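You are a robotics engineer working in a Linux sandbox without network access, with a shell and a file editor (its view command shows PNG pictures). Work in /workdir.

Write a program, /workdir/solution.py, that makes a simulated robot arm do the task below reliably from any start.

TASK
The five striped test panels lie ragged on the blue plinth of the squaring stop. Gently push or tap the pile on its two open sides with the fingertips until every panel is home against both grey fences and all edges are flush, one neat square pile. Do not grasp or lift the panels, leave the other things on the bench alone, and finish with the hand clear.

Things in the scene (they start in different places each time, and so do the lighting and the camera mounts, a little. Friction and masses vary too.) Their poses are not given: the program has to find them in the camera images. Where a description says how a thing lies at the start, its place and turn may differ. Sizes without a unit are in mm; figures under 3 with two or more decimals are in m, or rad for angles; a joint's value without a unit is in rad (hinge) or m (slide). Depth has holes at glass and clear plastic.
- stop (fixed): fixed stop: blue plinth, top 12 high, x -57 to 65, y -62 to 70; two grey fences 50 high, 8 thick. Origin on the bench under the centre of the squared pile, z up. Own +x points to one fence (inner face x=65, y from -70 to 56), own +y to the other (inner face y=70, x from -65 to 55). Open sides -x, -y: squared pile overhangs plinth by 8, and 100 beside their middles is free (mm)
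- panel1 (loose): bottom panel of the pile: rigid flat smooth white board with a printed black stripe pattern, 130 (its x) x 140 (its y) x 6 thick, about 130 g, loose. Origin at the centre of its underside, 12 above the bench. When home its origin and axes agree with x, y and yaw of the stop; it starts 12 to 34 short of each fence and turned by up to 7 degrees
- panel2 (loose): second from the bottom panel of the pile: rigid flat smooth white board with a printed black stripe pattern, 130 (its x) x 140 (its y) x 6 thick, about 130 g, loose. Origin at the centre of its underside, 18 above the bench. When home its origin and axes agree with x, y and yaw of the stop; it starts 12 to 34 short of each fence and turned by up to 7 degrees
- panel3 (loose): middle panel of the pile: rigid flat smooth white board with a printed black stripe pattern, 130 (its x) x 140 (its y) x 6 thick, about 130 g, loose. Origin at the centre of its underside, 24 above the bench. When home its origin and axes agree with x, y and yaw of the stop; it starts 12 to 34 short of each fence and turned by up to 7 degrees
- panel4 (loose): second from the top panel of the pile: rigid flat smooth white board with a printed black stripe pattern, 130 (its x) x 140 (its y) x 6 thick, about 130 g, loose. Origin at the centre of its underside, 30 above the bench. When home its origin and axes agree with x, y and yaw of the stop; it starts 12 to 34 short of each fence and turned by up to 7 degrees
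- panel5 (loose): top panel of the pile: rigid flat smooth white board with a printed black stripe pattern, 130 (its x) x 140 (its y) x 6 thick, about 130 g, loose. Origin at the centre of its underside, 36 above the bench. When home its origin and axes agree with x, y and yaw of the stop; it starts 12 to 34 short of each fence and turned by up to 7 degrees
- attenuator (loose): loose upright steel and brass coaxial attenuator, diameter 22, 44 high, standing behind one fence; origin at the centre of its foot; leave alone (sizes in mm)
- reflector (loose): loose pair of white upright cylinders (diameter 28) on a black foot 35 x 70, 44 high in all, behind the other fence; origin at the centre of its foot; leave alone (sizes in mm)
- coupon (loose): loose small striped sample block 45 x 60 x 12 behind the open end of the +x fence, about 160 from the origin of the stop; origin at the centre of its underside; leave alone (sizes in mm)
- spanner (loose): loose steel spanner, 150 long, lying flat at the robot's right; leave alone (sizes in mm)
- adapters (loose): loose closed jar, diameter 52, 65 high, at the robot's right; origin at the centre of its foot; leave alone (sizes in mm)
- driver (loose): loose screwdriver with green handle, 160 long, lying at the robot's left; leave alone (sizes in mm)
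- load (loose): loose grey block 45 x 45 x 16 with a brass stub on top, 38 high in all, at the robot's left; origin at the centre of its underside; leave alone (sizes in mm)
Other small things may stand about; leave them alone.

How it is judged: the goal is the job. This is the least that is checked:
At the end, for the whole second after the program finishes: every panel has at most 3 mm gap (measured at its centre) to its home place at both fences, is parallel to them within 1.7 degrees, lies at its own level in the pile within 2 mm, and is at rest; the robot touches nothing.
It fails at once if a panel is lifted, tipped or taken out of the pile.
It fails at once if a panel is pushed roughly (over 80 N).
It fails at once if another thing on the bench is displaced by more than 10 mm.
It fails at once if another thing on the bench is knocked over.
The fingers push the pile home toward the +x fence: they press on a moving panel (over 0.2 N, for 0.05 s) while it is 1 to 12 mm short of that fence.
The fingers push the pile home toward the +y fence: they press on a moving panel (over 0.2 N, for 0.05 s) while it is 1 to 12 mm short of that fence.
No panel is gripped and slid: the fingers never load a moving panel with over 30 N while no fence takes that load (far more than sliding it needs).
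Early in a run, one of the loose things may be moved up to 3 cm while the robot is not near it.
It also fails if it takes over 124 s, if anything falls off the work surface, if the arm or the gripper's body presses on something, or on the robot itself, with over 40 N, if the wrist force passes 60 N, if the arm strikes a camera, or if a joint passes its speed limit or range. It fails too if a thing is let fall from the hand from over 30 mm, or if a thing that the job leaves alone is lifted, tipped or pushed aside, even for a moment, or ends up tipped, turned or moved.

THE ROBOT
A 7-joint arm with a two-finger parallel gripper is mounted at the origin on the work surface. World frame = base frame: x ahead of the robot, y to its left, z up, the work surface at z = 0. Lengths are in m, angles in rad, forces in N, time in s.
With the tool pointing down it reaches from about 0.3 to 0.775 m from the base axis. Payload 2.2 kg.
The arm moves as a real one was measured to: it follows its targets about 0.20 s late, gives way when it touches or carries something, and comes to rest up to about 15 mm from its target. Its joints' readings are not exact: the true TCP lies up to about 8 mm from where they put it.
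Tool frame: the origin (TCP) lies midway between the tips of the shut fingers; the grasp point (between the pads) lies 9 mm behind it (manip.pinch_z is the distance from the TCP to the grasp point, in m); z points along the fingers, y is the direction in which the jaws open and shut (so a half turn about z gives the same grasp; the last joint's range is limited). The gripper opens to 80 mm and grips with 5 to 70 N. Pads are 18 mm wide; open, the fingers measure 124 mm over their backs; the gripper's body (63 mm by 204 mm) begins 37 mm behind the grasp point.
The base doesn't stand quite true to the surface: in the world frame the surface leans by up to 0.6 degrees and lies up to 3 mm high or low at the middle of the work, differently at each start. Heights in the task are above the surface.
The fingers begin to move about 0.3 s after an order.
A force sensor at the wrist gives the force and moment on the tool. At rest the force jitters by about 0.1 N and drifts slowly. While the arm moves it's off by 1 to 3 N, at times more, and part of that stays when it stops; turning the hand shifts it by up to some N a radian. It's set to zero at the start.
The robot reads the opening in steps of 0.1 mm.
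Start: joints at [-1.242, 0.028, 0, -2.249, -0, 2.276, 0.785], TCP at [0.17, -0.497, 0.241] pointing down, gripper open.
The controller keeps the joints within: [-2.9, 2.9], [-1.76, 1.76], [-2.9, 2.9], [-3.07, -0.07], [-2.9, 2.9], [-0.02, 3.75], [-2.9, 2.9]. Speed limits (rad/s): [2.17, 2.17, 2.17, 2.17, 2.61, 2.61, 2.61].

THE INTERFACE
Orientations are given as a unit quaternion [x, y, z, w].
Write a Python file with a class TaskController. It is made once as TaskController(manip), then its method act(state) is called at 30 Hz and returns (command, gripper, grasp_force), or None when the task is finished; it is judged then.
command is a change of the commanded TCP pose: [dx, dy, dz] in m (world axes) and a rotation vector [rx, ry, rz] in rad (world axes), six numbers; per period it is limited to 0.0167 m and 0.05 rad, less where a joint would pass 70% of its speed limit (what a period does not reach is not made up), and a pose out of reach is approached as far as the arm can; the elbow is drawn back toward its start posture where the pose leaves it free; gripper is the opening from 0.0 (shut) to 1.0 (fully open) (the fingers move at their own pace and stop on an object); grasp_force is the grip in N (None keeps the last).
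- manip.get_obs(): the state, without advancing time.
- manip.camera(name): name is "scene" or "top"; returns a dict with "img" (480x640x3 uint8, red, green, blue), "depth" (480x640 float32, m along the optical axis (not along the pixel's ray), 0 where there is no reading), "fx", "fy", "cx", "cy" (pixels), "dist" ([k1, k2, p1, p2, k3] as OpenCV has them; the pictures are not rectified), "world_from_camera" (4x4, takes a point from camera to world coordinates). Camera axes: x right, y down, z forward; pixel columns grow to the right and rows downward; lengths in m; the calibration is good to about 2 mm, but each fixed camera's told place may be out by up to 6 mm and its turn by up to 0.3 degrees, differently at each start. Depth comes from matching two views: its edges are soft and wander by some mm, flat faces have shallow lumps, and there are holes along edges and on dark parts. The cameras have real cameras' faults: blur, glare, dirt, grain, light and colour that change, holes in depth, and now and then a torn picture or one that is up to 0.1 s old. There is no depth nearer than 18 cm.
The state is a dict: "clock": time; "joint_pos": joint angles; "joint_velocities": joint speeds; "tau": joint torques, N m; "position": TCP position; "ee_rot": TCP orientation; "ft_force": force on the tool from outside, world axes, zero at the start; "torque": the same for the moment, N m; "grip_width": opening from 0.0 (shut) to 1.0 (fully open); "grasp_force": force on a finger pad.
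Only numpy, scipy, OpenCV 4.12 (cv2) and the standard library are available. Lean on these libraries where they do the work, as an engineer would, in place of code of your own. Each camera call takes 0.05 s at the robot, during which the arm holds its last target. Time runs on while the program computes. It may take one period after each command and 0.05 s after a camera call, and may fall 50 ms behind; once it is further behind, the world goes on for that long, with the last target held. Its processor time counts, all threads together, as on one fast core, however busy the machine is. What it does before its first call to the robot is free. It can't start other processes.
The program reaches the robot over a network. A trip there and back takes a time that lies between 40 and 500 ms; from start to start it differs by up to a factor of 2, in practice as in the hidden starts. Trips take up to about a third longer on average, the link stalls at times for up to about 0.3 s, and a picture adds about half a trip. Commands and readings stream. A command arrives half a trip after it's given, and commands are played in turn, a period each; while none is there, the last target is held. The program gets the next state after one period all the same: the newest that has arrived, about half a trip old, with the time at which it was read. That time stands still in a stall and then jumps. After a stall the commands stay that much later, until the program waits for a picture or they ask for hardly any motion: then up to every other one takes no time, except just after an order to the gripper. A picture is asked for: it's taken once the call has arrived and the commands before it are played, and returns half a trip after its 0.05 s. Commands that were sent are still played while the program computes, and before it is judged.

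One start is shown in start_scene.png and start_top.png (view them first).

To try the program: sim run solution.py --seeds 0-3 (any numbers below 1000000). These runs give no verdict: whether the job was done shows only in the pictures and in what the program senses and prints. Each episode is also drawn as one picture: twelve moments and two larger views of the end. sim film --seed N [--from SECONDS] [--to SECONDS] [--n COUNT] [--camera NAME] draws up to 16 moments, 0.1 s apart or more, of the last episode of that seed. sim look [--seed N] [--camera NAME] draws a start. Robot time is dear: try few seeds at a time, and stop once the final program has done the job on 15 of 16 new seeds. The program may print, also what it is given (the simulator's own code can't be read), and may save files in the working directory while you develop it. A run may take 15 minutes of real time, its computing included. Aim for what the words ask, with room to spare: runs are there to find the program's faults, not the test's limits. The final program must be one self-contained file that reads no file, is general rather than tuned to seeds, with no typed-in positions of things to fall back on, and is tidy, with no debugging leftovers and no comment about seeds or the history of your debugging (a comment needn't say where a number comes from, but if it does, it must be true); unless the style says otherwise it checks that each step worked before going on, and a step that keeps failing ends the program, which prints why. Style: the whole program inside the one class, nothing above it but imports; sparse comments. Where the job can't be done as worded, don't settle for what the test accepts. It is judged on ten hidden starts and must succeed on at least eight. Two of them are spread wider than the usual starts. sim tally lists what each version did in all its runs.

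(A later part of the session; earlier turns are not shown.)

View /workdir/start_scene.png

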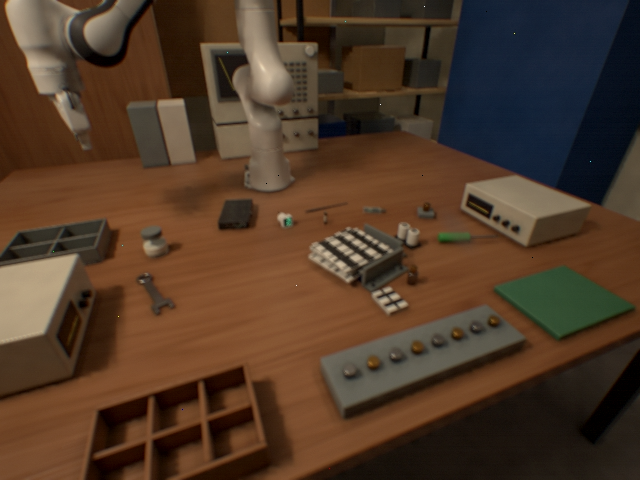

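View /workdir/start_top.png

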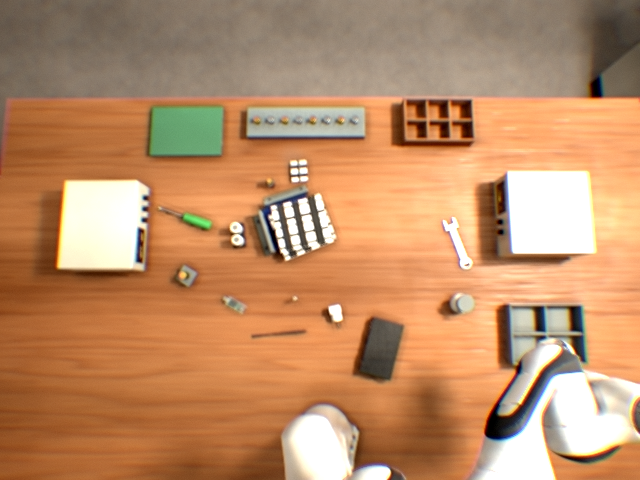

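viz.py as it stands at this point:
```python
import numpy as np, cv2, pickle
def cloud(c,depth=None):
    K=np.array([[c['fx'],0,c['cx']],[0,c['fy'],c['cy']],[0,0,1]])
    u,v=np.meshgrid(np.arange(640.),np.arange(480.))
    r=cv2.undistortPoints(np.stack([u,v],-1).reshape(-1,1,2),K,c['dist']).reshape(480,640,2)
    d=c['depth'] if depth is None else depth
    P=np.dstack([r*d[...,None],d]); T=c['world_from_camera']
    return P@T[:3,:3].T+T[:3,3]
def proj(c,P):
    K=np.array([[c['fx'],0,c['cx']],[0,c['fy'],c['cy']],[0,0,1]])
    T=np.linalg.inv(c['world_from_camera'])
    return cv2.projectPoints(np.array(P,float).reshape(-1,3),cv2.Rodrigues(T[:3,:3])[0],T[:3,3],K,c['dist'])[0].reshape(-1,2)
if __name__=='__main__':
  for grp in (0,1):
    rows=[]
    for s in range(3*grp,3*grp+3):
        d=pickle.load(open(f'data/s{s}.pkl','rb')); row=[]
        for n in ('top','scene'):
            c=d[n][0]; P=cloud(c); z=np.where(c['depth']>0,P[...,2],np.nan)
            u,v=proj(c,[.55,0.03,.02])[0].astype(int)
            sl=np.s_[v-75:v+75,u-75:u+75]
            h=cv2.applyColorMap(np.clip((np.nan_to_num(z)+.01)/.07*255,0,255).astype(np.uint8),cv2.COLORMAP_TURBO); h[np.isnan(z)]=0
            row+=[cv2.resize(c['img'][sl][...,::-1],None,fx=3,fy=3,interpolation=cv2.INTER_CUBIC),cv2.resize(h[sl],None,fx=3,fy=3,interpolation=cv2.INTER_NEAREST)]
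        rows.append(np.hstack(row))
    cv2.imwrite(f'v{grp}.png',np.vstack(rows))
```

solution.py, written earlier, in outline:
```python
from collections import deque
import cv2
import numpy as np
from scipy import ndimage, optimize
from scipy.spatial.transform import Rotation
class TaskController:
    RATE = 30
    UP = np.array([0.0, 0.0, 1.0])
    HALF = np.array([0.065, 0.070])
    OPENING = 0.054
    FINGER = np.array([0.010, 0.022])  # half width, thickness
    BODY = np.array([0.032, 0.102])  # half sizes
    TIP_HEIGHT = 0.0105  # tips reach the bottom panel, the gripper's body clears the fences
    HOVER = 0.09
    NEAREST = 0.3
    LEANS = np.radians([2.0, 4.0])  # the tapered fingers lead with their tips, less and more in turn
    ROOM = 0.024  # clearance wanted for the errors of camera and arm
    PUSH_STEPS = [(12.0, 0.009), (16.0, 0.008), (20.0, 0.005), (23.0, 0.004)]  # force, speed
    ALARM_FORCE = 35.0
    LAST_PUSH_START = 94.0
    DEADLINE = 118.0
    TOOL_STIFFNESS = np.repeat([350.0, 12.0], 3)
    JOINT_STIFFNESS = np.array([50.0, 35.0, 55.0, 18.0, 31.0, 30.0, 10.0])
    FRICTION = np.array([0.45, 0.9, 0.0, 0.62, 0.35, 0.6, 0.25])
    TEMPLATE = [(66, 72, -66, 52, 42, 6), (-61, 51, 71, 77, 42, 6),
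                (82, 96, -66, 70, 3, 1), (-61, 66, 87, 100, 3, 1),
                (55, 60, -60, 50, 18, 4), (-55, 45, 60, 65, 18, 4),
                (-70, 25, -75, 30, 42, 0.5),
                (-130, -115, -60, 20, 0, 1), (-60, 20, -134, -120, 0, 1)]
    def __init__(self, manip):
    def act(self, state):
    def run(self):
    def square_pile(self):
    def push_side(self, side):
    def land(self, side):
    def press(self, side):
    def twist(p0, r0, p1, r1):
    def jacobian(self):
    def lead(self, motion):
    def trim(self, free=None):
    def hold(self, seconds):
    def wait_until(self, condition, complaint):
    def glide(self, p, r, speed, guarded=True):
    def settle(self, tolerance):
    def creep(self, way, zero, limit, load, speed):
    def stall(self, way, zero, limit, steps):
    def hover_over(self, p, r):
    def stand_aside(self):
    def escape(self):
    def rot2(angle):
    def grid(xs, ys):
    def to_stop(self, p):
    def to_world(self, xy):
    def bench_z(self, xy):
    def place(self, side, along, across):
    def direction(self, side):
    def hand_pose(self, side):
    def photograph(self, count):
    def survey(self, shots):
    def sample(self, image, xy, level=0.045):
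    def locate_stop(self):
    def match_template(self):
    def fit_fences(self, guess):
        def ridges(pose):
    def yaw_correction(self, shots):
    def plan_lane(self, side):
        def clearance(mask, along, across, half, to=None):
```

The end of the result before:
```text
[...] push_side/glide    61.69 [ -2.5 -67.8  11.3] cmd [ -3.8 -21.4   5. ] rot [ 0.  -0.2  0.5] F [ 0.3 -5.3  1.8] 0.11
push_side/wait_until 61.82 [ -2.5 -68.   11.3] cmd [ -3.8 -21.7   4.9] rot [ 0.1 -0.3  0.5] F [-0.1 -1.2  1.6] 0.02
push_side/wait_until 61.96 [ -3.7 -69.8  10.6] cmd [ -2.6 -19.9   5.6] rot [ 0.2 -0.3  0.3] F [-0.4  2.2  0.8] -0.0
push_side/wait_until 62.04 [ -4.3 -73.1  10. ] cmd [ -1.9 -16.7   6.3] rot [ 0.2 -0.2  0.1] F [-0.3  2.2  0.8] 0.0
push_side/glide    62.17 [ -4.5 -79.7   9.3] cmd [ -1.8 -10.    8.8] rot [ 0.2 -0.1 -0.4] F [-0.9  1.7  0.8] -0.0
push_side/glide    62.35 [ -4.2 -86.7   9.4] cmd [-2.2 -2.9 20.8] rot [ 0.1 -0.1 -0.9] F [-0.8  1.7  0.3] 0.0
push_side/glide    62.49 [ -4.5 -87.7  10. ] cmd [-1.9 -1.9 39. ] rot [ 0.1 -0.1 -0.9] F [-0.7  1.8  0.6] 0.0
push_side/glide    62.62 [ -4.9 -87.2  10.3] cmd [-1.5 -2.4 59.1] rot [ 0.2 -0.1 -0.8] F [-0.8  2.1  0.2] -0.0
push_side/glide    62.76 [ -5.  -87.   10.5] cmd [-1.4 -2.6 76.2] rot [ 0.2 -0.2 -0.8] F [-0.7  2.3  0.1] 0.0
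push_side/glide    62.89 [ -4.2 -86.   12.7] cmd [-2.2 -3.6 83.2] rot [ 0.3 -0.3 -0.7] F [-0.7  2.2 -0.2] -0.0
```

```bash
cd /workdir; cat > reg.py <<'E'
import pickle,glob,sys,numpy as np,cv2
from solution import TaskController as T
np.set_printoptions(suppress=True)
S=.0005
def ortho(c,I,x0,x1,y0,y1,lv):
    xy=c.to_world(c.grid(np.arange(x0,x1,S),np.arange(y0,y1,S)))
    return c.sample(I,xy,lv).astype(np.float32)
def shift(tpl,im,m):
    r=cv2.matchTemplate(im,tpl[m:-m,m:-m],cv2.TM_CCOEFF_NORMED); i,j=np.unravel_index(r.argmax(),r.shape)
    return (np.array([i,j])-m)*S*1e3,r.max()
def views(d,sh):
    c=T(None); c.stop=d['stop']; c.survey(sh); I=np.mean([x['img'] for x in sh],0)
    g=I[...,2]*1.; ch=(I[...,2]-I[...,0])/(I.sum(-1)+30)
    return ortho(c,g,-.065,.065,-.07,.07,.042), ortho(c,ch,-.1,.13,-.11,.13,.004), ortho(c,I.mean(-1),-.1,.13,-.11,.13,.004),c,I
if __name__=='__main__':
  d=pickle.load(open('data/ref107.pkl','rb')); P0=views(d,d['shots'][-1])[0]
  for f in sys.argv[1:]:
    d=pickle.load(open(f,'rb')); base=None
    for k,sh in enumerate(d['shots']):
        P,C,G,c,I=views(d,sh)
        far=ortho(c,I.mean(-1),-.1,.25,.085,.25,.01)
        if k==1: base=far
        if k>=2:
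            lo=shift(P0[:,:140],P[:,:140],20)[0]; hi=shift(P0[:,140:],P[:,140:],20)[0]
            print(f,k,'panel',shift(P0,P,20)[0],'twist',hi[0]-lo[0],'surround',shift(base,far,12)[0])
E
cp data/r_616*.pkl data/ref107.pkl; python3 reg.py data/r_* old/r_*
```

```text
data/r_6167.pkl 2 panel [-5.5  0. ] twist 0.0 surround [0. 0.]
data/r_6167.pkl 3 panel [0. 0.] twist 0.0 surround [0. 0.]
old/r_4663.pkl 2 panel [-6.5  4.5] twist -3.0 surround [0.5 0. ]
old/r_4663.pkl 3 panel [-2.  1.] twist -1.5 surround [0. 0.]
old/r_4774.pkl 2 panel [-2.   1.5] twist -1.0 surround [0. 0.]
old/r_4911.pkl 2 panel [1.  2.5] twist -1.5 surround [0. 0.]
old/r_5454.pkl 2 panel [-3.5  0.5] twist -2.000000000000001 surround [0. 0.]
old/r_5865.pkl 2 panel [0.5 1.5] twist -2.0 surround [0. 0.]
```

```bash
cd /workdir; sim film --seed 107 --from 60 --to 72 --n 4 --camera scene; python3 -c "
import cv2,glob,os
f=max(glob.glob('pics/*'),key=os.path.getmtime); print(f,cv2.imread(f).shape)"; sim film --seed 107 --from 60 --to 72 --n 16 --camera scene; python3 -c "
import cv2,glob,os
f=max(glob.glob('pics/*'),key=os.path.getmtime); print(f,cv2.imread(f).shape)"
```

```text
picture: /workdir/pics/part_0_107.png
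pics/part_0_107.png (900, 1200, 3)
picture: /workdir/pics/part_1_107.png
pics/part_1_107.png (900, 1200, 3)
```

View /workdir/pics/part_0_107.png

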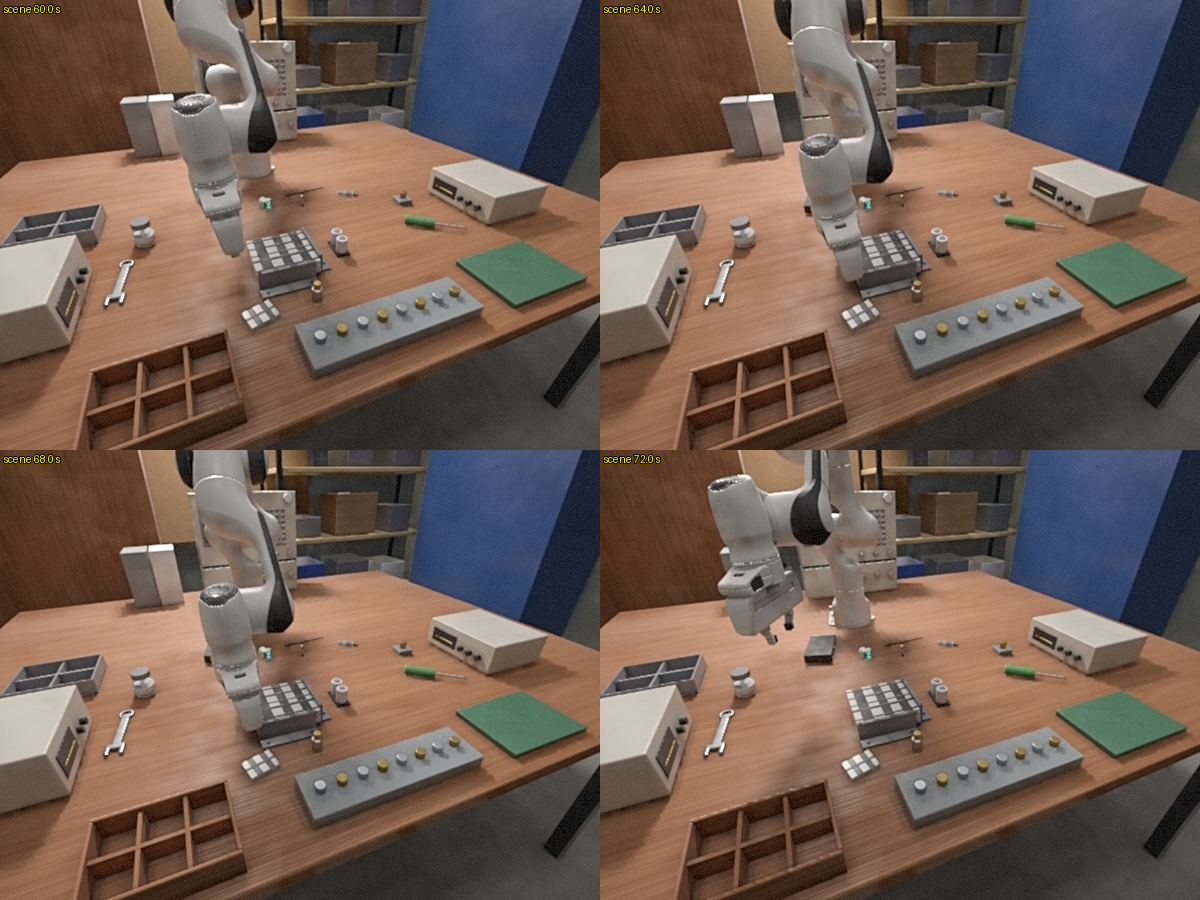

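```bash
cd /workdir; cat > track.py <<'E'
import subprocess,sys,cv2,numpy as np,pickle,os
from viz import proj
np.set_printoptions(suppress=True)
def frames(seed,t0,dt):
    out=subprocess.run(f'sim film --seed {seed} --from {t0} --to {t0+3*dt} --n 4 --camera scene',shell=True,capture_output=True,text=True).stdout
    f=out.split()[-1]; I=cv2.imread(f); os.remove(f)
    return [(t0+k*dt,I[k//2*450:k//2*450+450,k%2*600:k%2*600+600]) for k in range(4)]
if __name__=='__main__':
    seed,u,v=map(int,sys.argv[1:4]); stop=np.array(eval(sys.argv[4])); ts=eval(sys.argv[5])
    cam=pickle.load(open('data/s1.pkl','rb'))['scene'][0]; c,s=np.cos(stop[2]),np.sin(stop[2]); o=np.r_[stop[:2],.042]
    p=proj(cam,[o,o+[c*.001,s*.001,0],o+[-s*.001,c*.001,0]])*600/640; J=np.linalg.inv((p[1:]-p[0]).T)
    F=[f for t,dt in ts for f in frames(seed,t,dt)]
    g=lambda I:cv2.GaussianBlur(cv2.resize(I[v-25:v+25,u-30:u+30].mean(-1).astype(np.float32),None,fx=10,fy=10,interpolation=cv2.INTER_CUBIC),(0,0),4)
    T=g(F[-1][1])[160:340,180:420]
    for t,I in F:
        r=cv2.matchTemplate(g(I)[110:390,130:470],T,cv2.TM_CCOEFF_NORMED); i,j=np.unravel_index(r.argmax(),r.shape)
        print('%.1f'%t,(J@[(j-50)/10,(i-50)/10]).round(1),round(float(r.max()),2))
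    cv2.imwrite('v0.png',np.vstack([np.hstack([cv2.resize(I[v-45:v+55,u-70:u+60],None,fx=3.5,fy=3.5,interpolation=cv2.INTER_CUBIC) for t,I in F[k:k+4]]) for k in range(0,len(F),4)][:5]))
E
time python3 track.py 107 290 248 "[.6168,-.0806,-.009]" "[(44,3),(60,1),(64,1),(68,.4),(71,5),(84,3)]"
```

View /workdir/v0.png

```text
44.0 [-1.7  1.1] 0.99
47.0 [-1.7  1.1] 0.97
50.0 [-1.7  1.1] 0.98
53.0 [-0.   0.9] 0.99
60.0 [-1.4  0.7] 0.99
61.0 [-1.6  0.3] 0.98
62.0 [-1.9  0.5] 0.99
63.0 [-2.4  0.4] 0.99
64.0 [-2.8  0.5] 0.99
65.0 [-3.   0.8] 0.99
66.0 [-3.   0.8] 0.99
67.0 [-3.   1.1] 0.98
68.0 [-3.3  1.2] 0.98
68.4 [-3.7  1.3] 0.98
68.8 [-4.3  0.8] 0.99
69.2 [-4.4  0.6] 0.99
71.0 [-4.9  0.4] 0.98
76.0 [-5.5  0.1] 0.99
81.0 [-6.3  0.2] 0.98
86.0 [0.1 0.2] 0.99
84.0 [-0.5 -0.3] 0.99
87.0 [0. 0.] 0.99
90.0 [-0.1 -0.2] 0.98
93.0 [0. 0.] 1.0

real	0m10.005s
user	0m1.382s
sys	0m0.222s
```

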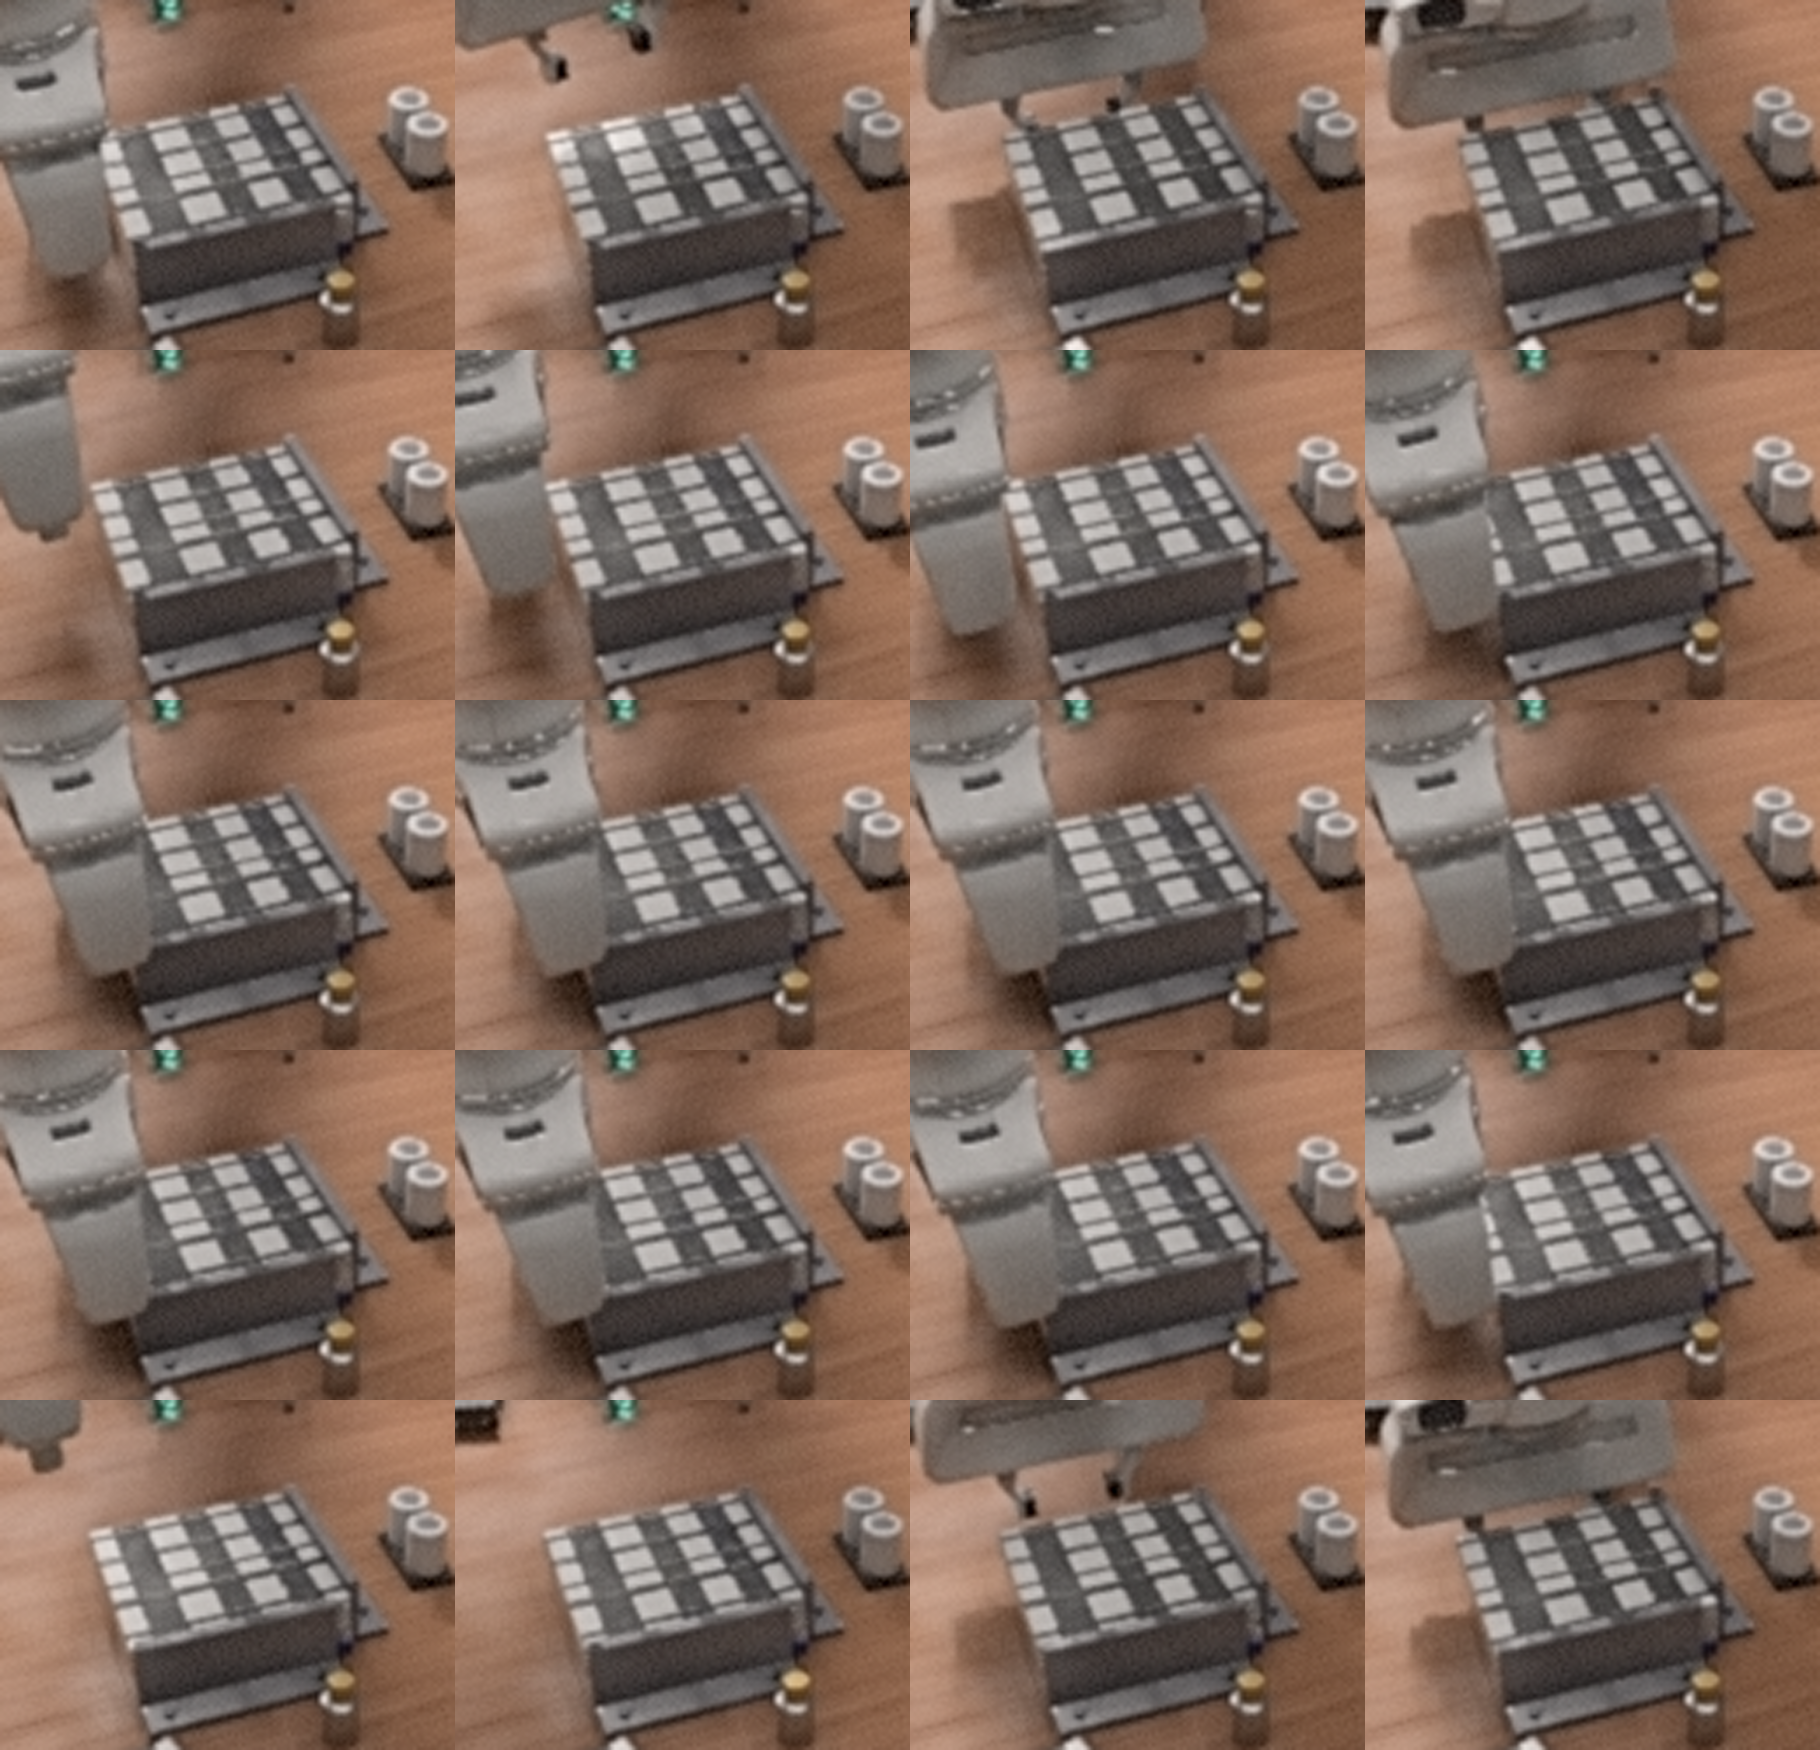

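```bash
cd /workdir; cat > tk.py <<'E'
import sys,cv2,numpy as np,pickle
from concurrent.futures import ThreadPoolExecutor
from viz import proj
from track import frames
np.set_printoptions(suppress=True,linewidth=220)
cam=pickle.load(open('data/s1.pkl','rb'))['scene'][0]
def warp(I,ctr,yaw,r):
    g=np.stack(np.meshgrid(r,r,indexing='ij'),-1); c,s=np.cos(yaw),np.sin(yaw); xy=g@np.array([[c,s],[-s,c]])+ctr
    uv=((proj(cam,np.dstack([xy,np.full(xy.shape[:2],.042)]))+.5)*600/640-.5).reshape(xy.shape).astype(np.float32)
    return cv2.remap(I.astype(np.float32),uv[...,0],uv[...,1],cv2.INTER_CUBIC)
def track(seed,t0,t1,dt):
    n=int(np.ceil(((t1-t0)/dt+1)/4)); F=[f for k in range(n) for f in frames(seed,round(t1-(4*(n-k)-1)*dt,2),dt)]
    F=[(t,I[...,0]) for t,I in F]; last=F[-1][1]; first=frames(seed,0,.3)[0][1][...,0]
    r=np.arange(-.25,.25,.002); D=cv2.blur(np.minimum(abs(warp(last,[.55,0],0,r)-warp(first,[.55,0],0,r)),50),(70,70)); D[:,:40]=0; D[:45]=0
    i,j=np.unravel_index(D.argmax(),D.shape); ctr=np.array([.55+r[i],r[j]])
    r=np.arange(-.045,.045,.001); ys=np.radians(np.arange(-80,40,1.))
    yaw=ys[np.argmax([warp(last,ctr,y,r).mean(0).std() for y in ys])]
    ctr=ctr+np.array([[np.cos(yaw),-np.sin(yaw)],[np.sin(yaw),np.cos(yaw)]])@[.015,.018]
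    r=np.arange(-.048,.048,.0002); f=lambda I:(lambda W:cv2.GaussianBlur(W,(0,0),6)-cv2.GaussianBlur(W,(0,0),50))(warp(I,ctr,yaw,r))
    T=f(last)[55:-55,55:-55]; out=[]
    for t,I in F:
        R=cv2.matchTemplate(f(I),T,cv2.TM_CCOEFF_NORMED); i,j=np.unravel_index(R.argmax(),R.shape)
        out.append((t,(i-55)*.2,(j-55)*.2,R.max()))
    return np.array(out),ctr,yaw
if __name__=='__main__':
  dt=float(sys.argv[1])
  for a in sys.argv[2:]:
    seed,t0,t1=a.split(':'); o,ctr,yaw=track(int(seed),float(t0),float(t1),dt)
    print('seed',seed,ctr.round(2),round(np.degrees(yaw)))
    for k,nm in enumerate('txy'): print(' ',nm,' '.join(('%5.1f'%r[k] if r[3]>.8 or k==0 else '    ?') for r in o))
E
time python3 tk.py 1.5 100:41:75 101:42:76 102:38:72 103:38:72.5 104:39:73.5 105:39:73 106:38:72.8 11:41:87.5 14:40:74.5 10:37:71.5
```

```text
seed 100 [0.55 0.06] -62
  t  40.5  42.0  43.5  45.0  46.5  48.0  49.5  51.0  52.5  54.0  55.5  57.0  58.5  60.0  61.5  63.0  64.5  66.0  67.5  69.0  70.5  72.0  73.5  75.0
  x   0.4   0.4   0.0  -0.2  -0.8  -1.2   1.8   3.4   3.4   3.4   3.2   3.2   2.6   2.2   1.8   1.6   1.6   1.6   1.6   1.0   0.6   0.2   0.0   0.0
  y   1.2   1.2   1.0   1.2   1.0   1.0   0.0   0.4   0.6   0.6   0.4   0.4   0.2   0.0  -0.4   0.0   0.2   0.2   0.2   0.2   0.2   0.0   0.0   0.0
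seed 101 [0.56 0.01] -19
  t  41.5  43.0  44.5  46.0  47.5  49.0  50.5  52.0  53.5  55.0  56.5  58.0  59.5  61.0  62.5  64.0  65.5  67.0  68.5  70.0  71.5  73.0  74.5  76.0
  x  -0.4  -0.4  -0.2  -0.4  -0.4  -0.6  -0.2  -0.2  -0.2   0.4   0.2   0.2   0.2   0.0   0.0   0.2   0.2   0.2   0.2   0.2   0.2   0.0   0.0   0.0
  y   0.2   0.2   0.2   0.2   0.2   0.2  -0.2   0.0  -0.2  -0.2  -0.2  -0.4  -0.4  -0.6  -0.6   0.0   0.0   0.0   0.0   0.0   0.0   0.0   0.0   0.0
seed 102 [ 0.64 -0.09] -39
  t  37.5  39.0  40.5  42.0  43.5  45.0  46.5  48.0  49.5  51.0  52.5  54.0  55.5  57.0  58.5  60.0  61.5  63.0  64.5  66.0  67.5  69.0  70.5  72.0
  x   1.8   1.6   1.6   1.8   1.8   1.8   1.8   2.8   3.0   3.0   2.6   2.2   1.8   1.4   1.0   0.6   0.8   1.0   1.2   1.0   0.6   0.4   0.2   0.0
  y   0.8   1.0   0.8   0.8   0.8   0.8   0.8   0.6   0.4   0.4   0.4   0.4   0.2   0.2   0.0   0.4   0.6   0.6   0.6   0.4   0.2   0.2   0.0   0.0
seed 103 [ 0.59 -0.15] 5
  t  38.0  39.5  41.0  42.5  44.0  45.5  47.0  48.5  50.0  51.5  53.0  54.5  56.0  57.5  59.0  60.5  62.0  63.5  65.0  66.5  68.0  69.5  71.0  72.5
  x   0.0   0.2   0.0  -0.2   0.0  -0.4  -0.4   0.4   0.4   0.6   0.4   0.2   0.4   0.4   0.2   0.0   0.0  -0.2   0.2   0.2   0.2   0.2   0.0   0.0
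  y   1.4   1.4   1.0   1.0   0.8   0.8   0.6   0.4   0.2   0.2   0.2   0.0  -0.2  -0.4  -0.2   0.2   0.4   0.8   0.6   0.2   0.2   0.2   0.0   0.0
seed 104 [0.51 0.02] -54
  t  39.0  40.5  42.0  43.5  45.0  46.5  48.0  49.5  51.0  52.5  54.0  55.5  57.0  58.5  60.0  61.5  63.0  64.5  66.0  67.5  69.0  70.5  72.0  73.5
  x  -0.6  -0.6  -0.6  -0.6  -0.4  -0.4  -0.4   0.0   0.2   0.0   0.0  -0.2   0.0   0.0   0.0  -0.2  -0.2  -0.2   0.0   0.2   0.0   0.0   0.0   0.0
  y   0.4   0.0   0.2   0.2   0.2   0.2   0.2   0.2   0.0   0.0   0.0   0.0   0.0   0.0   0.0   0.2   0.2   0.2   0.0   0.0   0.0   0.0   0.0   0.0
seed 105 [0.51 0.03] -24
  t  38.5  40.0  41.5  43.0  44.5  46.0  47.5  49.0  50.5  52.0  53.5  55.0  56.5  58.0  59.5  61.0  62.5  64.0  65.5  67.0  68.5  70.0  71.5  73.0
  x  -0.6  -0.6  -0.6  -0.6  -0.8  -0.8  -0.2   0.6   0.6   0.2   0.4   0.4   0.2   0.2   0.2   0.4   0.4   0.4   0.4   0.4   0.2   0.2   0.2   0.0
  y   2.4   2.4   2.0   1.8   1.6   1.2   0.8   0.8   0.8   0.6   0.2  -0.2  -0.4  -0.6  -0.8   1.6   2.0   2.0   1.8   1.6   1.2   0.8   0.4   0.0
seed 106 [ 0.65 -0.01] -25
  t  32.3  33.8  35.3  36.8  38.3  39.8  41.3  42.8  44.3  45.8  47.3  48.8  50.3  51.8  53.3  54.8  56.3  57.8  59.3  60.8  62.3  63.8  65.3  66.8  68.3  69.8  71.3  72.8
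  x     ?     ?     ?   1.0   1.4   1.4   1.4   1.4   1.2   1.4   1.2   2.0   2.2   2.2   2.2   1.8   1.6   1.2   0.8   0.4   0.6   0.8   1.0   0.6   0.4   0.2   0.2   0.0
  y     ?     ?     ?   0.6   0.8   0.8   0.8   0.8   0.8   0.8   0.8   0.6   0.2   0.2   0.4   0.2   0.2   0.2   0.2   0.4   0.4   0.4   0.4   0.4   0.2   0.2   0.0   0.0
seed 11 [ 0.48 -0.11] -61
  t  41.0  42.5  44.0  45.5  47.0  48.5  50.0  51.5  53.0  54.5  56.0  57.5  59.0  60.5  62.0  63.5  65.0  66.5  68.0  69.5  71.0  72.5  74.0  75.5  77.0  78.5  80.0  81.5  83.0  84.5  86.0  87.5
  x   0.4   0.4   0.4   0.4   0.4   0.4   0.2  -0.6  -0.8  -1.2  -2.2  -2.4  -2.4  -2.4  -2.4  -2.8  -3.6  -4.2  -4.6  -5.8  -6.0  -6.6  -3.6  -1.0  -1.0  -1.0  -1.0   0.2   0.2   0.2   0.0   0.0
  y   4.4   4.4   4.4   4.4   4.4   4.4   4.4   4.4   4.4   4.4   4.4   4.4   4.4   4.4   4.4   4.6   4.6   4.4   4.4   4.2   4.4   4.4   3.2   3.0   3.0   3.0   3.0   2.0   1.4   0.8   0.4   0.0
seed 14 [ 0.53 -0.03] 6
  t  40.0  41.5  43.0  44.5  46.0  47.5  49.0  50.5  52.0  53.5  55.0  56.5  58.0  59.5  61.0  62.5  64.0  65.5  67.0  68.5  70.0  71.5  73.0  74.5
  x     ?   2.4   1.6   1.2   0.8   0.2   5.6   5.6   5.6   5.4   5.0   4.4   3.8   3.4   2.8   2.6   2.8   2.8   2.8   2.2   1.6   1.2   0.6   0.0
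  y     ?   1.6   1.0   1.0   0.8   0.8   0.4   0.4   0.4   0.4   0.4   0.4   0.4   0.6   0.8   0.6   0.6   0.6   0.8   0.6   0.4   0.2   0.2   0.0
seed 10 [ 0.56 -0.09] -49
  t  37.0  38.5  40.0  41.5  43.0  44.5  46.0  47.5  49.0  50.5  52.0  53.5  55.0  56.5  58.0  59.5  61.0  62.5  64.0  65.5  67.0  68.5  70.0  71.5
  x  -0.2  -0.2  -0.2  -0.2  -0.2  -0.2  -0.2   0.0   0.0   0.0   0.0   0.2   0.0   0.0   0.0   0.0   0.0   0.0   0.0   0.0   0.0   0.0   0.0   0.0
  y   0.0   0.0   0.0   0.0   0.0   0.0   0.0   0.0   0.0   0.0   0.0   0.0   0.0   0.0   0.0   0.0   0.0   0.0   0.0   0.0   0.0   0.0   0.0   0.0

real	2m47.382s
user	0m39.594s
sys	0m13.758s
```

```bash
cd /workdir; cat > ft.py <<'E'
import pickle,sys,numpy as np
np.set_printoptions(suppress=True,linewidth=220)
for f in sys.argv[1:]:
    d=pickle.load(open(f,'rb')); L=d['log']; y=d['stop'][2]; k=0; i=0; inp=[l[0].startswith('press/') for l in L]
    st=[i for i in range(1,len(L)) if inp[i] and not inp[i-1]]
    for k,i in enumerate(st):
        j=i
        while not L[j][0].startswith('push_side'): j+=1
        a=np.array([np.cos(y+k%2*np.pi/2),np.sin(y+k%2*np.pi/2),0]); x=np.array([l[2]@a for l in L[i:j]])*1e3; x=x[-1]-x; F=np.array([(L[i][7]-l[7])@a for l in L[i+2:j+2]])
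        if k>=2: print(f,'xy'[k%2],'%.0f'%L[i][1],' '.join('%5.1f'%(F[(x<=e+w)&(x>e)].mean() if ((x<=e+w)&(x>e)).any() else np.nan) for e,w in [(14,4),(10,4),(8,2),(6,2),(5,1),(4,1),(3,1),(2.5,.5),(2,.5),(1.5,.5),(1,.5),(.5,.5)]))
E
echo "mm left:          14 10 8 6 5 4 3 2.5 2 1.5 1 .5"; python3 ft.py data/r_* old/r_*; python3 tk.py 2 14:1:15 107:1:15 2>&1 | tail -8
```

```text
mm left:          14 10 8 6 5 4 3 2.5 2 1.5 1 .5
data/r_6167.pkl x 49  -0.3  -0.6  -0.5  -0.4  -0.3  -0.5  -0.6  -0.5  -0.0   0.4   nan   7.8
data/r_6167.pkl y 61   0.7   1.0   0.7   0.6   0.6   0.7   0.7   0.8   nan   1.0   5.0  10.0
data/r_6167.pkl x 81  -0.6  -0.6  -0.8  -0.7   0.0   0.4   0.8   1.1   1.7   2.5   6.2  13.5
old/r_4663.pkl x 43   0.2   0.3   nan  -0.0  -0.0   0.1   0.2   0.9   1.2   2.4   5.6   8.2
old/r_4663.pkl y 55   0.4   0.4   0.5   0.4   0.5   0.4   0.3   0.6   1.0   1.5   3.6   8.4
old/r_4663.pkl x 72  -0.1  -0.2  -0.0   0.8   1.0   1.2   1.3   1.2   1.6   2.1   3.9   7.9
old/r_4774.pkl x 46   0.4   0.5   0.9   0.9   0.9   0.8   0.5   nan   0.9   1.7   3.4   7.1
old/r_4774.pkl y 57  -0.0   0.2   0.4   0.2  -0.1  -0.0   0.2   0.8   1.1   1.6   4.2   9.0
old/r_4911.pkl x 48   0.4   0.8   0.6   0.6   0.6   0.6   0.7   1.0   1.3   1.9   3.2   8.5
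old/r_4911.pkl y 63   0.7   0.7   0.7   0.9   0.9   1.0   1.3   1.6   1.7   1.9   3.7   7.2
old/r_5454.pkl x 46   0.6   0.5   0.2   0.5   1.1   1.4   1.5   1.8   2.1   2.3   2.9   7.0
old/r_5454.pkl y 60   0.6   0.6   0.6   0.4   0.3   0.2   0.2   0.7   1.1   1.6   3.0   7.2
old/r_5865.pkl x 45  -0.0   0.2   0.2   0.2   0.2   1.7   3.4   3.5   3.6   3.8   5.9   9.4
old/r_5865.pkl y 58   0.4   0.2   0.3   0.2  -0.0  -0.1  -0.2  -0.2   0.2   0.7   2.9   4.6
seed 14 [ 0.41 -0.08] -80
  t   1.0   3.0   5.0   7.0   9.0  11.0  13.0  15.0
  x     ?     ?     ?     ?     ?     ?     ?   0.0
  y     ?     ?     ?     ?     ?     ?     ?   0.0
seed 107 [ 0.41 -0.05] -68
  t   1.0   3.0   5.0   7.0   9.0  11.0  13.0  15.0
  x     ?     ?     ?     ?     ?     ?     ?   0.0
  y     ?     ?     ?     ?     ?     ?     ?   0.0
```

```bash
cd /workdir; md5sum solution.py; ls data old; python3 - <<'E'
s=open('tk.py').read()
s=s.replace("def track(seed,t0,t1,dt):","def track(seed,t0,t1,dt,given=None):")
s=s.replace("    r=np.arange(-.048","    if given: ctr,yaw=np.array(given[:2]),np.radians(given[2])\n    r=np.arange(-.048")
s=s.replace("seed,t0,t1=a.split(':'); o,ctr,yaw=track(int(seed),float(t0),float(t1),dt)","seed,t0,t1,*g=a.split(':'); o,ctr,yaw=track(int(seed),float(t0),float(t1),dt,[float(x) for x in g])")
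open('tk.py','w').write(s)
E
python3 tk.py 2 14:2:16:.53:-.04:6 100:2:16:.53:.06:-62 105:2:16:.50:.02:-24 11:1:15:.46:-.11:-61; python3 tk.py 1.5 14:23.5:34:.545:-.04:6 100:23.5:34:.54:.05:-62 105:22.5:33:.51:.02:-24 102:22.5:33:.63:-.10:-39
```

```text
e483e8bad5ae72e8589977ec9095668e  solution.py
data:
end.pkl
log.pkl
log_exp1.pkl
r_6167.pkl
ref107.pkl
s0.pkl
s1.pkl
s2.pkl
s3.pkl
s4.pkl
s5.pkl

old:
r_4663.pkl
r_4774.pkl
r_4911.pkl
r_5454.pkl
r_5865.pkl
seed 14 [ 0.53 -0.04] 6
  t   2.0   4.0   6.0   8.0  10.0  12.0  14.0  16.0
  x   0.0   0.0   0.0   0.0   0.0   0.0   0.0   0.0
  y   0.0   0.0   0.0   0.0   0.0   0.0   0.0   0.0
seed 100 [0.53 0.06] -62
  t   2.0   4.0   6.0   8.0  10.0  12.0  14.0  16.0
  x   0.0   0.0   0.0   0.0   0.0   0.0   0.0   0.0
  y   0.0   0.0   0.0   0.0   0.0   0.0   0.0   0.0
seed 105 [0.5  0.02] -24
  t   2.0   4.0   6.0   8.0  10.0  12.0  14.0  16.0
  x   0.0   0.0   0.0   0.0   0.0   0.0   0.0   0.0
  y   0.0   0.0   0.0   0.0   0.0   0.0   0.0   0.0
seed 11 [ 0.46 -0.11] -61
  t   1.0   3.0   5.0   7.0   9.0  11.0  13.0  15.0
  x   0.0   0.0   0.0   0.0   0.0   0.0   0.0   0.0
  y   0.0   0.0   0.0   0.0   0.0   0.0   0.0   0.0
seed 14 [ 0.55 -0.04] 6
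  t  23.5  25.0  26.5  28.0  29.5  31.0  32.5  34.0
  x   3.2   3.0   2.4   1.8   1.4   0.8   0.4   0.0
  y  -0.6  -0.6  -0.6  -0.2  -0.2  -0.2   0.0   0.0
seed 100 [0.54 0.05] -62
  t  23.5  25.0  26.5  28.0  29.5  31.0  32.5  34.0
  x   2.0   2.0   1.6   1.2   1.0   0.6   0.4   0.0
  y  -0.4  -0.2  -0.4  -0.4  -0.2  -0.2   0.0   0.0
seed 105 [0.51 0.02] -24
  t  22.5  24.0  25.5  27.0  28.5  30.0  31.5  33.0
  x   0.0   0.0   0.0   0.0   0.0   0.0   0.0   0.0
  y   0.0   0.0   0.0   0.0   0.0   0.0   0.0   0.0
seed 102 [ 0.63 -0.1 ] -39
  t  22.5  24.0  25.5  27.0  28.5  30.0  31.5  33.0
  x   0.2   0.2   0.2   0.2   0.2   0.2   0.2   0.0
  y  -2.6  -2.6  -2.6  -2.6  -2.6  -2.6  -2.6   0.0
```

```bash
cd /workdir; cat > corner.txt <<'E'
class Corner(Logged):
    DEADLINE=120
    def square_pile(s):
        shots=yield from s.locate_stop(); s.stop[2]+=s.yaw_correction(shots)
        s.lanes=[s.plan_lane(k) for k in (0,1)]
        yield from s.push_side(0); yield from s.push_side(1)
        s.OPENING=.08; s.LEANS=np.zeros(2); R=Rotation.from_rotvec(s.UP*np.pi/4)*s.hand_pose(0)
        c=np.array([s.stalls[0][0],s.stalls[1][0]])+.0314; b=np.mean(s.bench); print('nominal',c*1e3)
        P=lambda dx,dy,h: s.place(0,c[0]+dx,c[1]+dy)+s.UP*(b+h)
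        yield from s.hover_over(P(-.012,-.012,0),R)
        for h,side in PLAN:
            p=P(-.011,-.011,h); a=s.direction(side)
            yield from s.glide(p,R,.1); yield from s.settle(.003); z=s.force; t=s.clock; s.pushing=a,z
            yield from s.creep(a,z,p+a*.04,5,.012); yield from s.hold(.7)
            print('t %.1f-%.1f side %d h %.1f'%(t,s.clock,side,(s.p[2]-s.bench_z(s.p[:2])-b)*1e3),((s.to_stop(s.p)-c)*1e3).round(2),'F %.1f'%((z-s.force)@a),'lean %.1f'%np.degrees(s.r.apply([0,0,1.])@a))
            yield from s.glide(p,R,.07); s.pushing=None; yield from s.hold(3.5)
        yield from s.escape()
TaskController=Corner
PLAN=[(.0105,0),(.019,0),(.027,0),(.035,0),(.027,1),(.0105,1),(.027,0)]
E
cat solution.py wrap.txt corner.txt > dev2.py; sim run dev2.py --seeds 14; python3 tk.py 1.5 14:41:114:.56:-.005:6
```

```text
seed 14: ran (103.87 s, 1.0 s of it while the program computed)
  peaks (forces smoothed over 0.04 s; joint_speed as a share of its limit): {'wrist_N': 17.71, 'joint_speed': 0.42}
  printed:
    side 0 t 11.7-19.0 off 7.1 free 39.4 slide 22.8 F 15.9 Fslide 10.8 h 5.8..10.6 near 10.2..10.6 dz_load 0.2 Fz -0.4..4.1 rot [-0.7  0.1] bench 2.6
    side 1 t 29.3-35.8 off -8.2 free 29.9 slide 22.7 F 14.7 Fslide 3.5 h 6.4..9.7 near 9.2..9.4 dz_load 0.1 Fz -1.6..0.6 rot [-0.3  0.2] bench 3.9
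    nominal [-35.97413604 -56.31767996]
    t 41.6-44.2 side 0 h 12.8 [ -0.29 -12.34] F 8.7 lean -0.8
    t 50.4-53.4 side 0 h 19.3 [ 0.46 -9.94] F 8.3 lean -0.9
    t 58.5-61.5 side 0 h 27.0 [ 0.44 -9.6 ] F 8.1 lean -1.0
    t 66.6-69.8 side 0 h 35.0 [ 1.24 -9.34] F 8.1 lean -1.0
    t 74.9-77.9 side 1 h 25.9 [-10.78   2.15] F 8.2 lean 0.1
    t 83.1-86.5 side 1 h 9.7 [-10.31   2.18] F 9.5 lean 0.0
    t 91.9-94.9 side 0 h 27.4 [  0.69 -11.09] F 7.8 lean -1.0
    stop [545.2 -23.8   8.5] lanes [[-0.132, -0.016], [-0.14, -0.004]]
seed 14 drawn, picture: /workdir/pics/film_38_14.png
1 run
seed 14 [ 0.56 -0.  ] 6
  t  37.5  39.0  40.5  42.0  43.5  45.0  46.5  48.0  49.5  51.0  52.5  54.0  55.5  57.0  58.5  60.0  61.5  63.0  64.5  66.0  67.5  69.0  70.5  72.0  73.5  75.0  76.5  78.0  79.5  81.0  82.5  84.0  85.5  87.0  88.5  90.0  91.5  93.0  94.5  96.0  97.5  99.0 100.5 102.0 103.5 105.0 106.5 108.0 109.5 111.0 112.5 114.0
  x -11.0 -11.0 -11.0 -11.0 -11.0 -11.0 -11.0 -11.0 -11.0 -11.0 -11.0 -11.0 -11.0 -11.0 -11.0 -11.0 -11.0 -11.0 -11.0 -11.0 -11.0 -11.0 -11.0 -11.0 -11.0 -11.0 -11.0 -11.0 -11.0 -11.0 -11.0 -11.0 -11.0 -11.0 -11.0 -11.0 -11.0 -11.0 -11.0 -11.0 -11.0 -11.0 -11.0 -11.0 -11.0 -11.0 -11.0 -11.0 -11.0 -11.0 -11.0 -11.0
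  y -11.0 -11.0 -11.0 -11.0 -11.0 -11.0 -11.0 -11.0 -11.0 -11.0 -11.0 -11.0 -11.0 -11.0 -11.0 -11.0 -11.0 -11.0 -11.0 -11.0 -11.0 -11.0 -11.0 -11.0 -11.0 -11.0 -11.0 -11.0 -11.0 -11.0 -11.0 -11.0 -11.0 -11.0 -11.0 -11.0 -11.0 -11.0 -11.0 -11.0 -11.0 -11.0 -11.0 -11.0 -11.0 -11.0 -11.0 -11.0 -11.0 -11.0 -11.0 -11.0
```

```bash
cd /workdir; sed -i 's/linewidth=220/linewidth=400/' tk.py; python3 - <<'E'
from tk import *
o,_,_=track(14,36,103.5,1.5,[.56,-.005,6])
for r in o: print('%.1f  %.1f %.1f  %.2f'%tuple(r))
F=frames(14,43.5,16.5)
cv2.imwrite('v0.png',np.hstack([cv2.resize(I[170:300,220:350],None,fx=3.5,fy=3.5,interpolation=cv2.INTER_CUBIC) for t,I in F]))
E
```

View /workdir/v0.png

```text
33.0  -3.4 2.0  0.98
34.5  -3.2 2.2  0.97
36.0  -3.2 2.2  0.98
37.5  -3.2 2.2  0.98
39.0  -3.8 2.2  0.98
40.5  -4.4 2.2  0.98
42.0  -4.8 2.2  0.97
43.5  -0.8 2.0  0.99
45.0  -0.8 2.0  0.99
46.5  -1.2 2.0  0.99
48.0  -1.6 1.8  0.99
49.5  -2.0 1.8  0.99
51.0  -2.6 1.8  0.99
52.5  -0.8 2.0  0.99
54.0  -0.8 2.0  0.99
55.5  -1.2 1.8  0.99
57.0  -1.6 1.8  0.99
58.5  -2.2 1.8  0.99
60.0  -1.8 1.8  0.99
61.5  -0.6 2.0  0.99
63.0  -0.8 2.0  0.99
64.5  -1.2 2.0  0.99
66.0  -1.6 2.0  0.99
67.5  -2.2 1.8  0.99
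69.0  -0.2 2.2  1.00
70.5  -0.2 2.2  1.00
72.0  -0.4 2.2  0.99
73.5  -0.8 2.2  0.99
75.0  -1.2 2.2  0.99
76.5  -1.6 2.2  0.99
78.0  -1.6 2.2  0.99
79.5  -1.8 2.2  0.99
81.0  -2.4 2.2  0.99
82.5  -2.8 2.2  0.99
84.0  -3.4 2.2  0.98
85.5  -3.8 2.2  0.98
87.0  -3.8 2.2  0.98
88.5  -4.2 2.2  0.98
90.0  -4.8 2.2  0.97
91.5  -5.4 2.0  0.97
93.0  -5.2 2.2  0.97
94.5  -0.2 2.2  1.00
96.0  -0.2 2.2  1.00
97.5  -0.2 1.8  1.00
99.0  -0.2 1.4  1.00
100.5  -0.2 1.0  1.00
102.0  0.0 0.6  1.00
103.5  0.0 0.0  1.00
```

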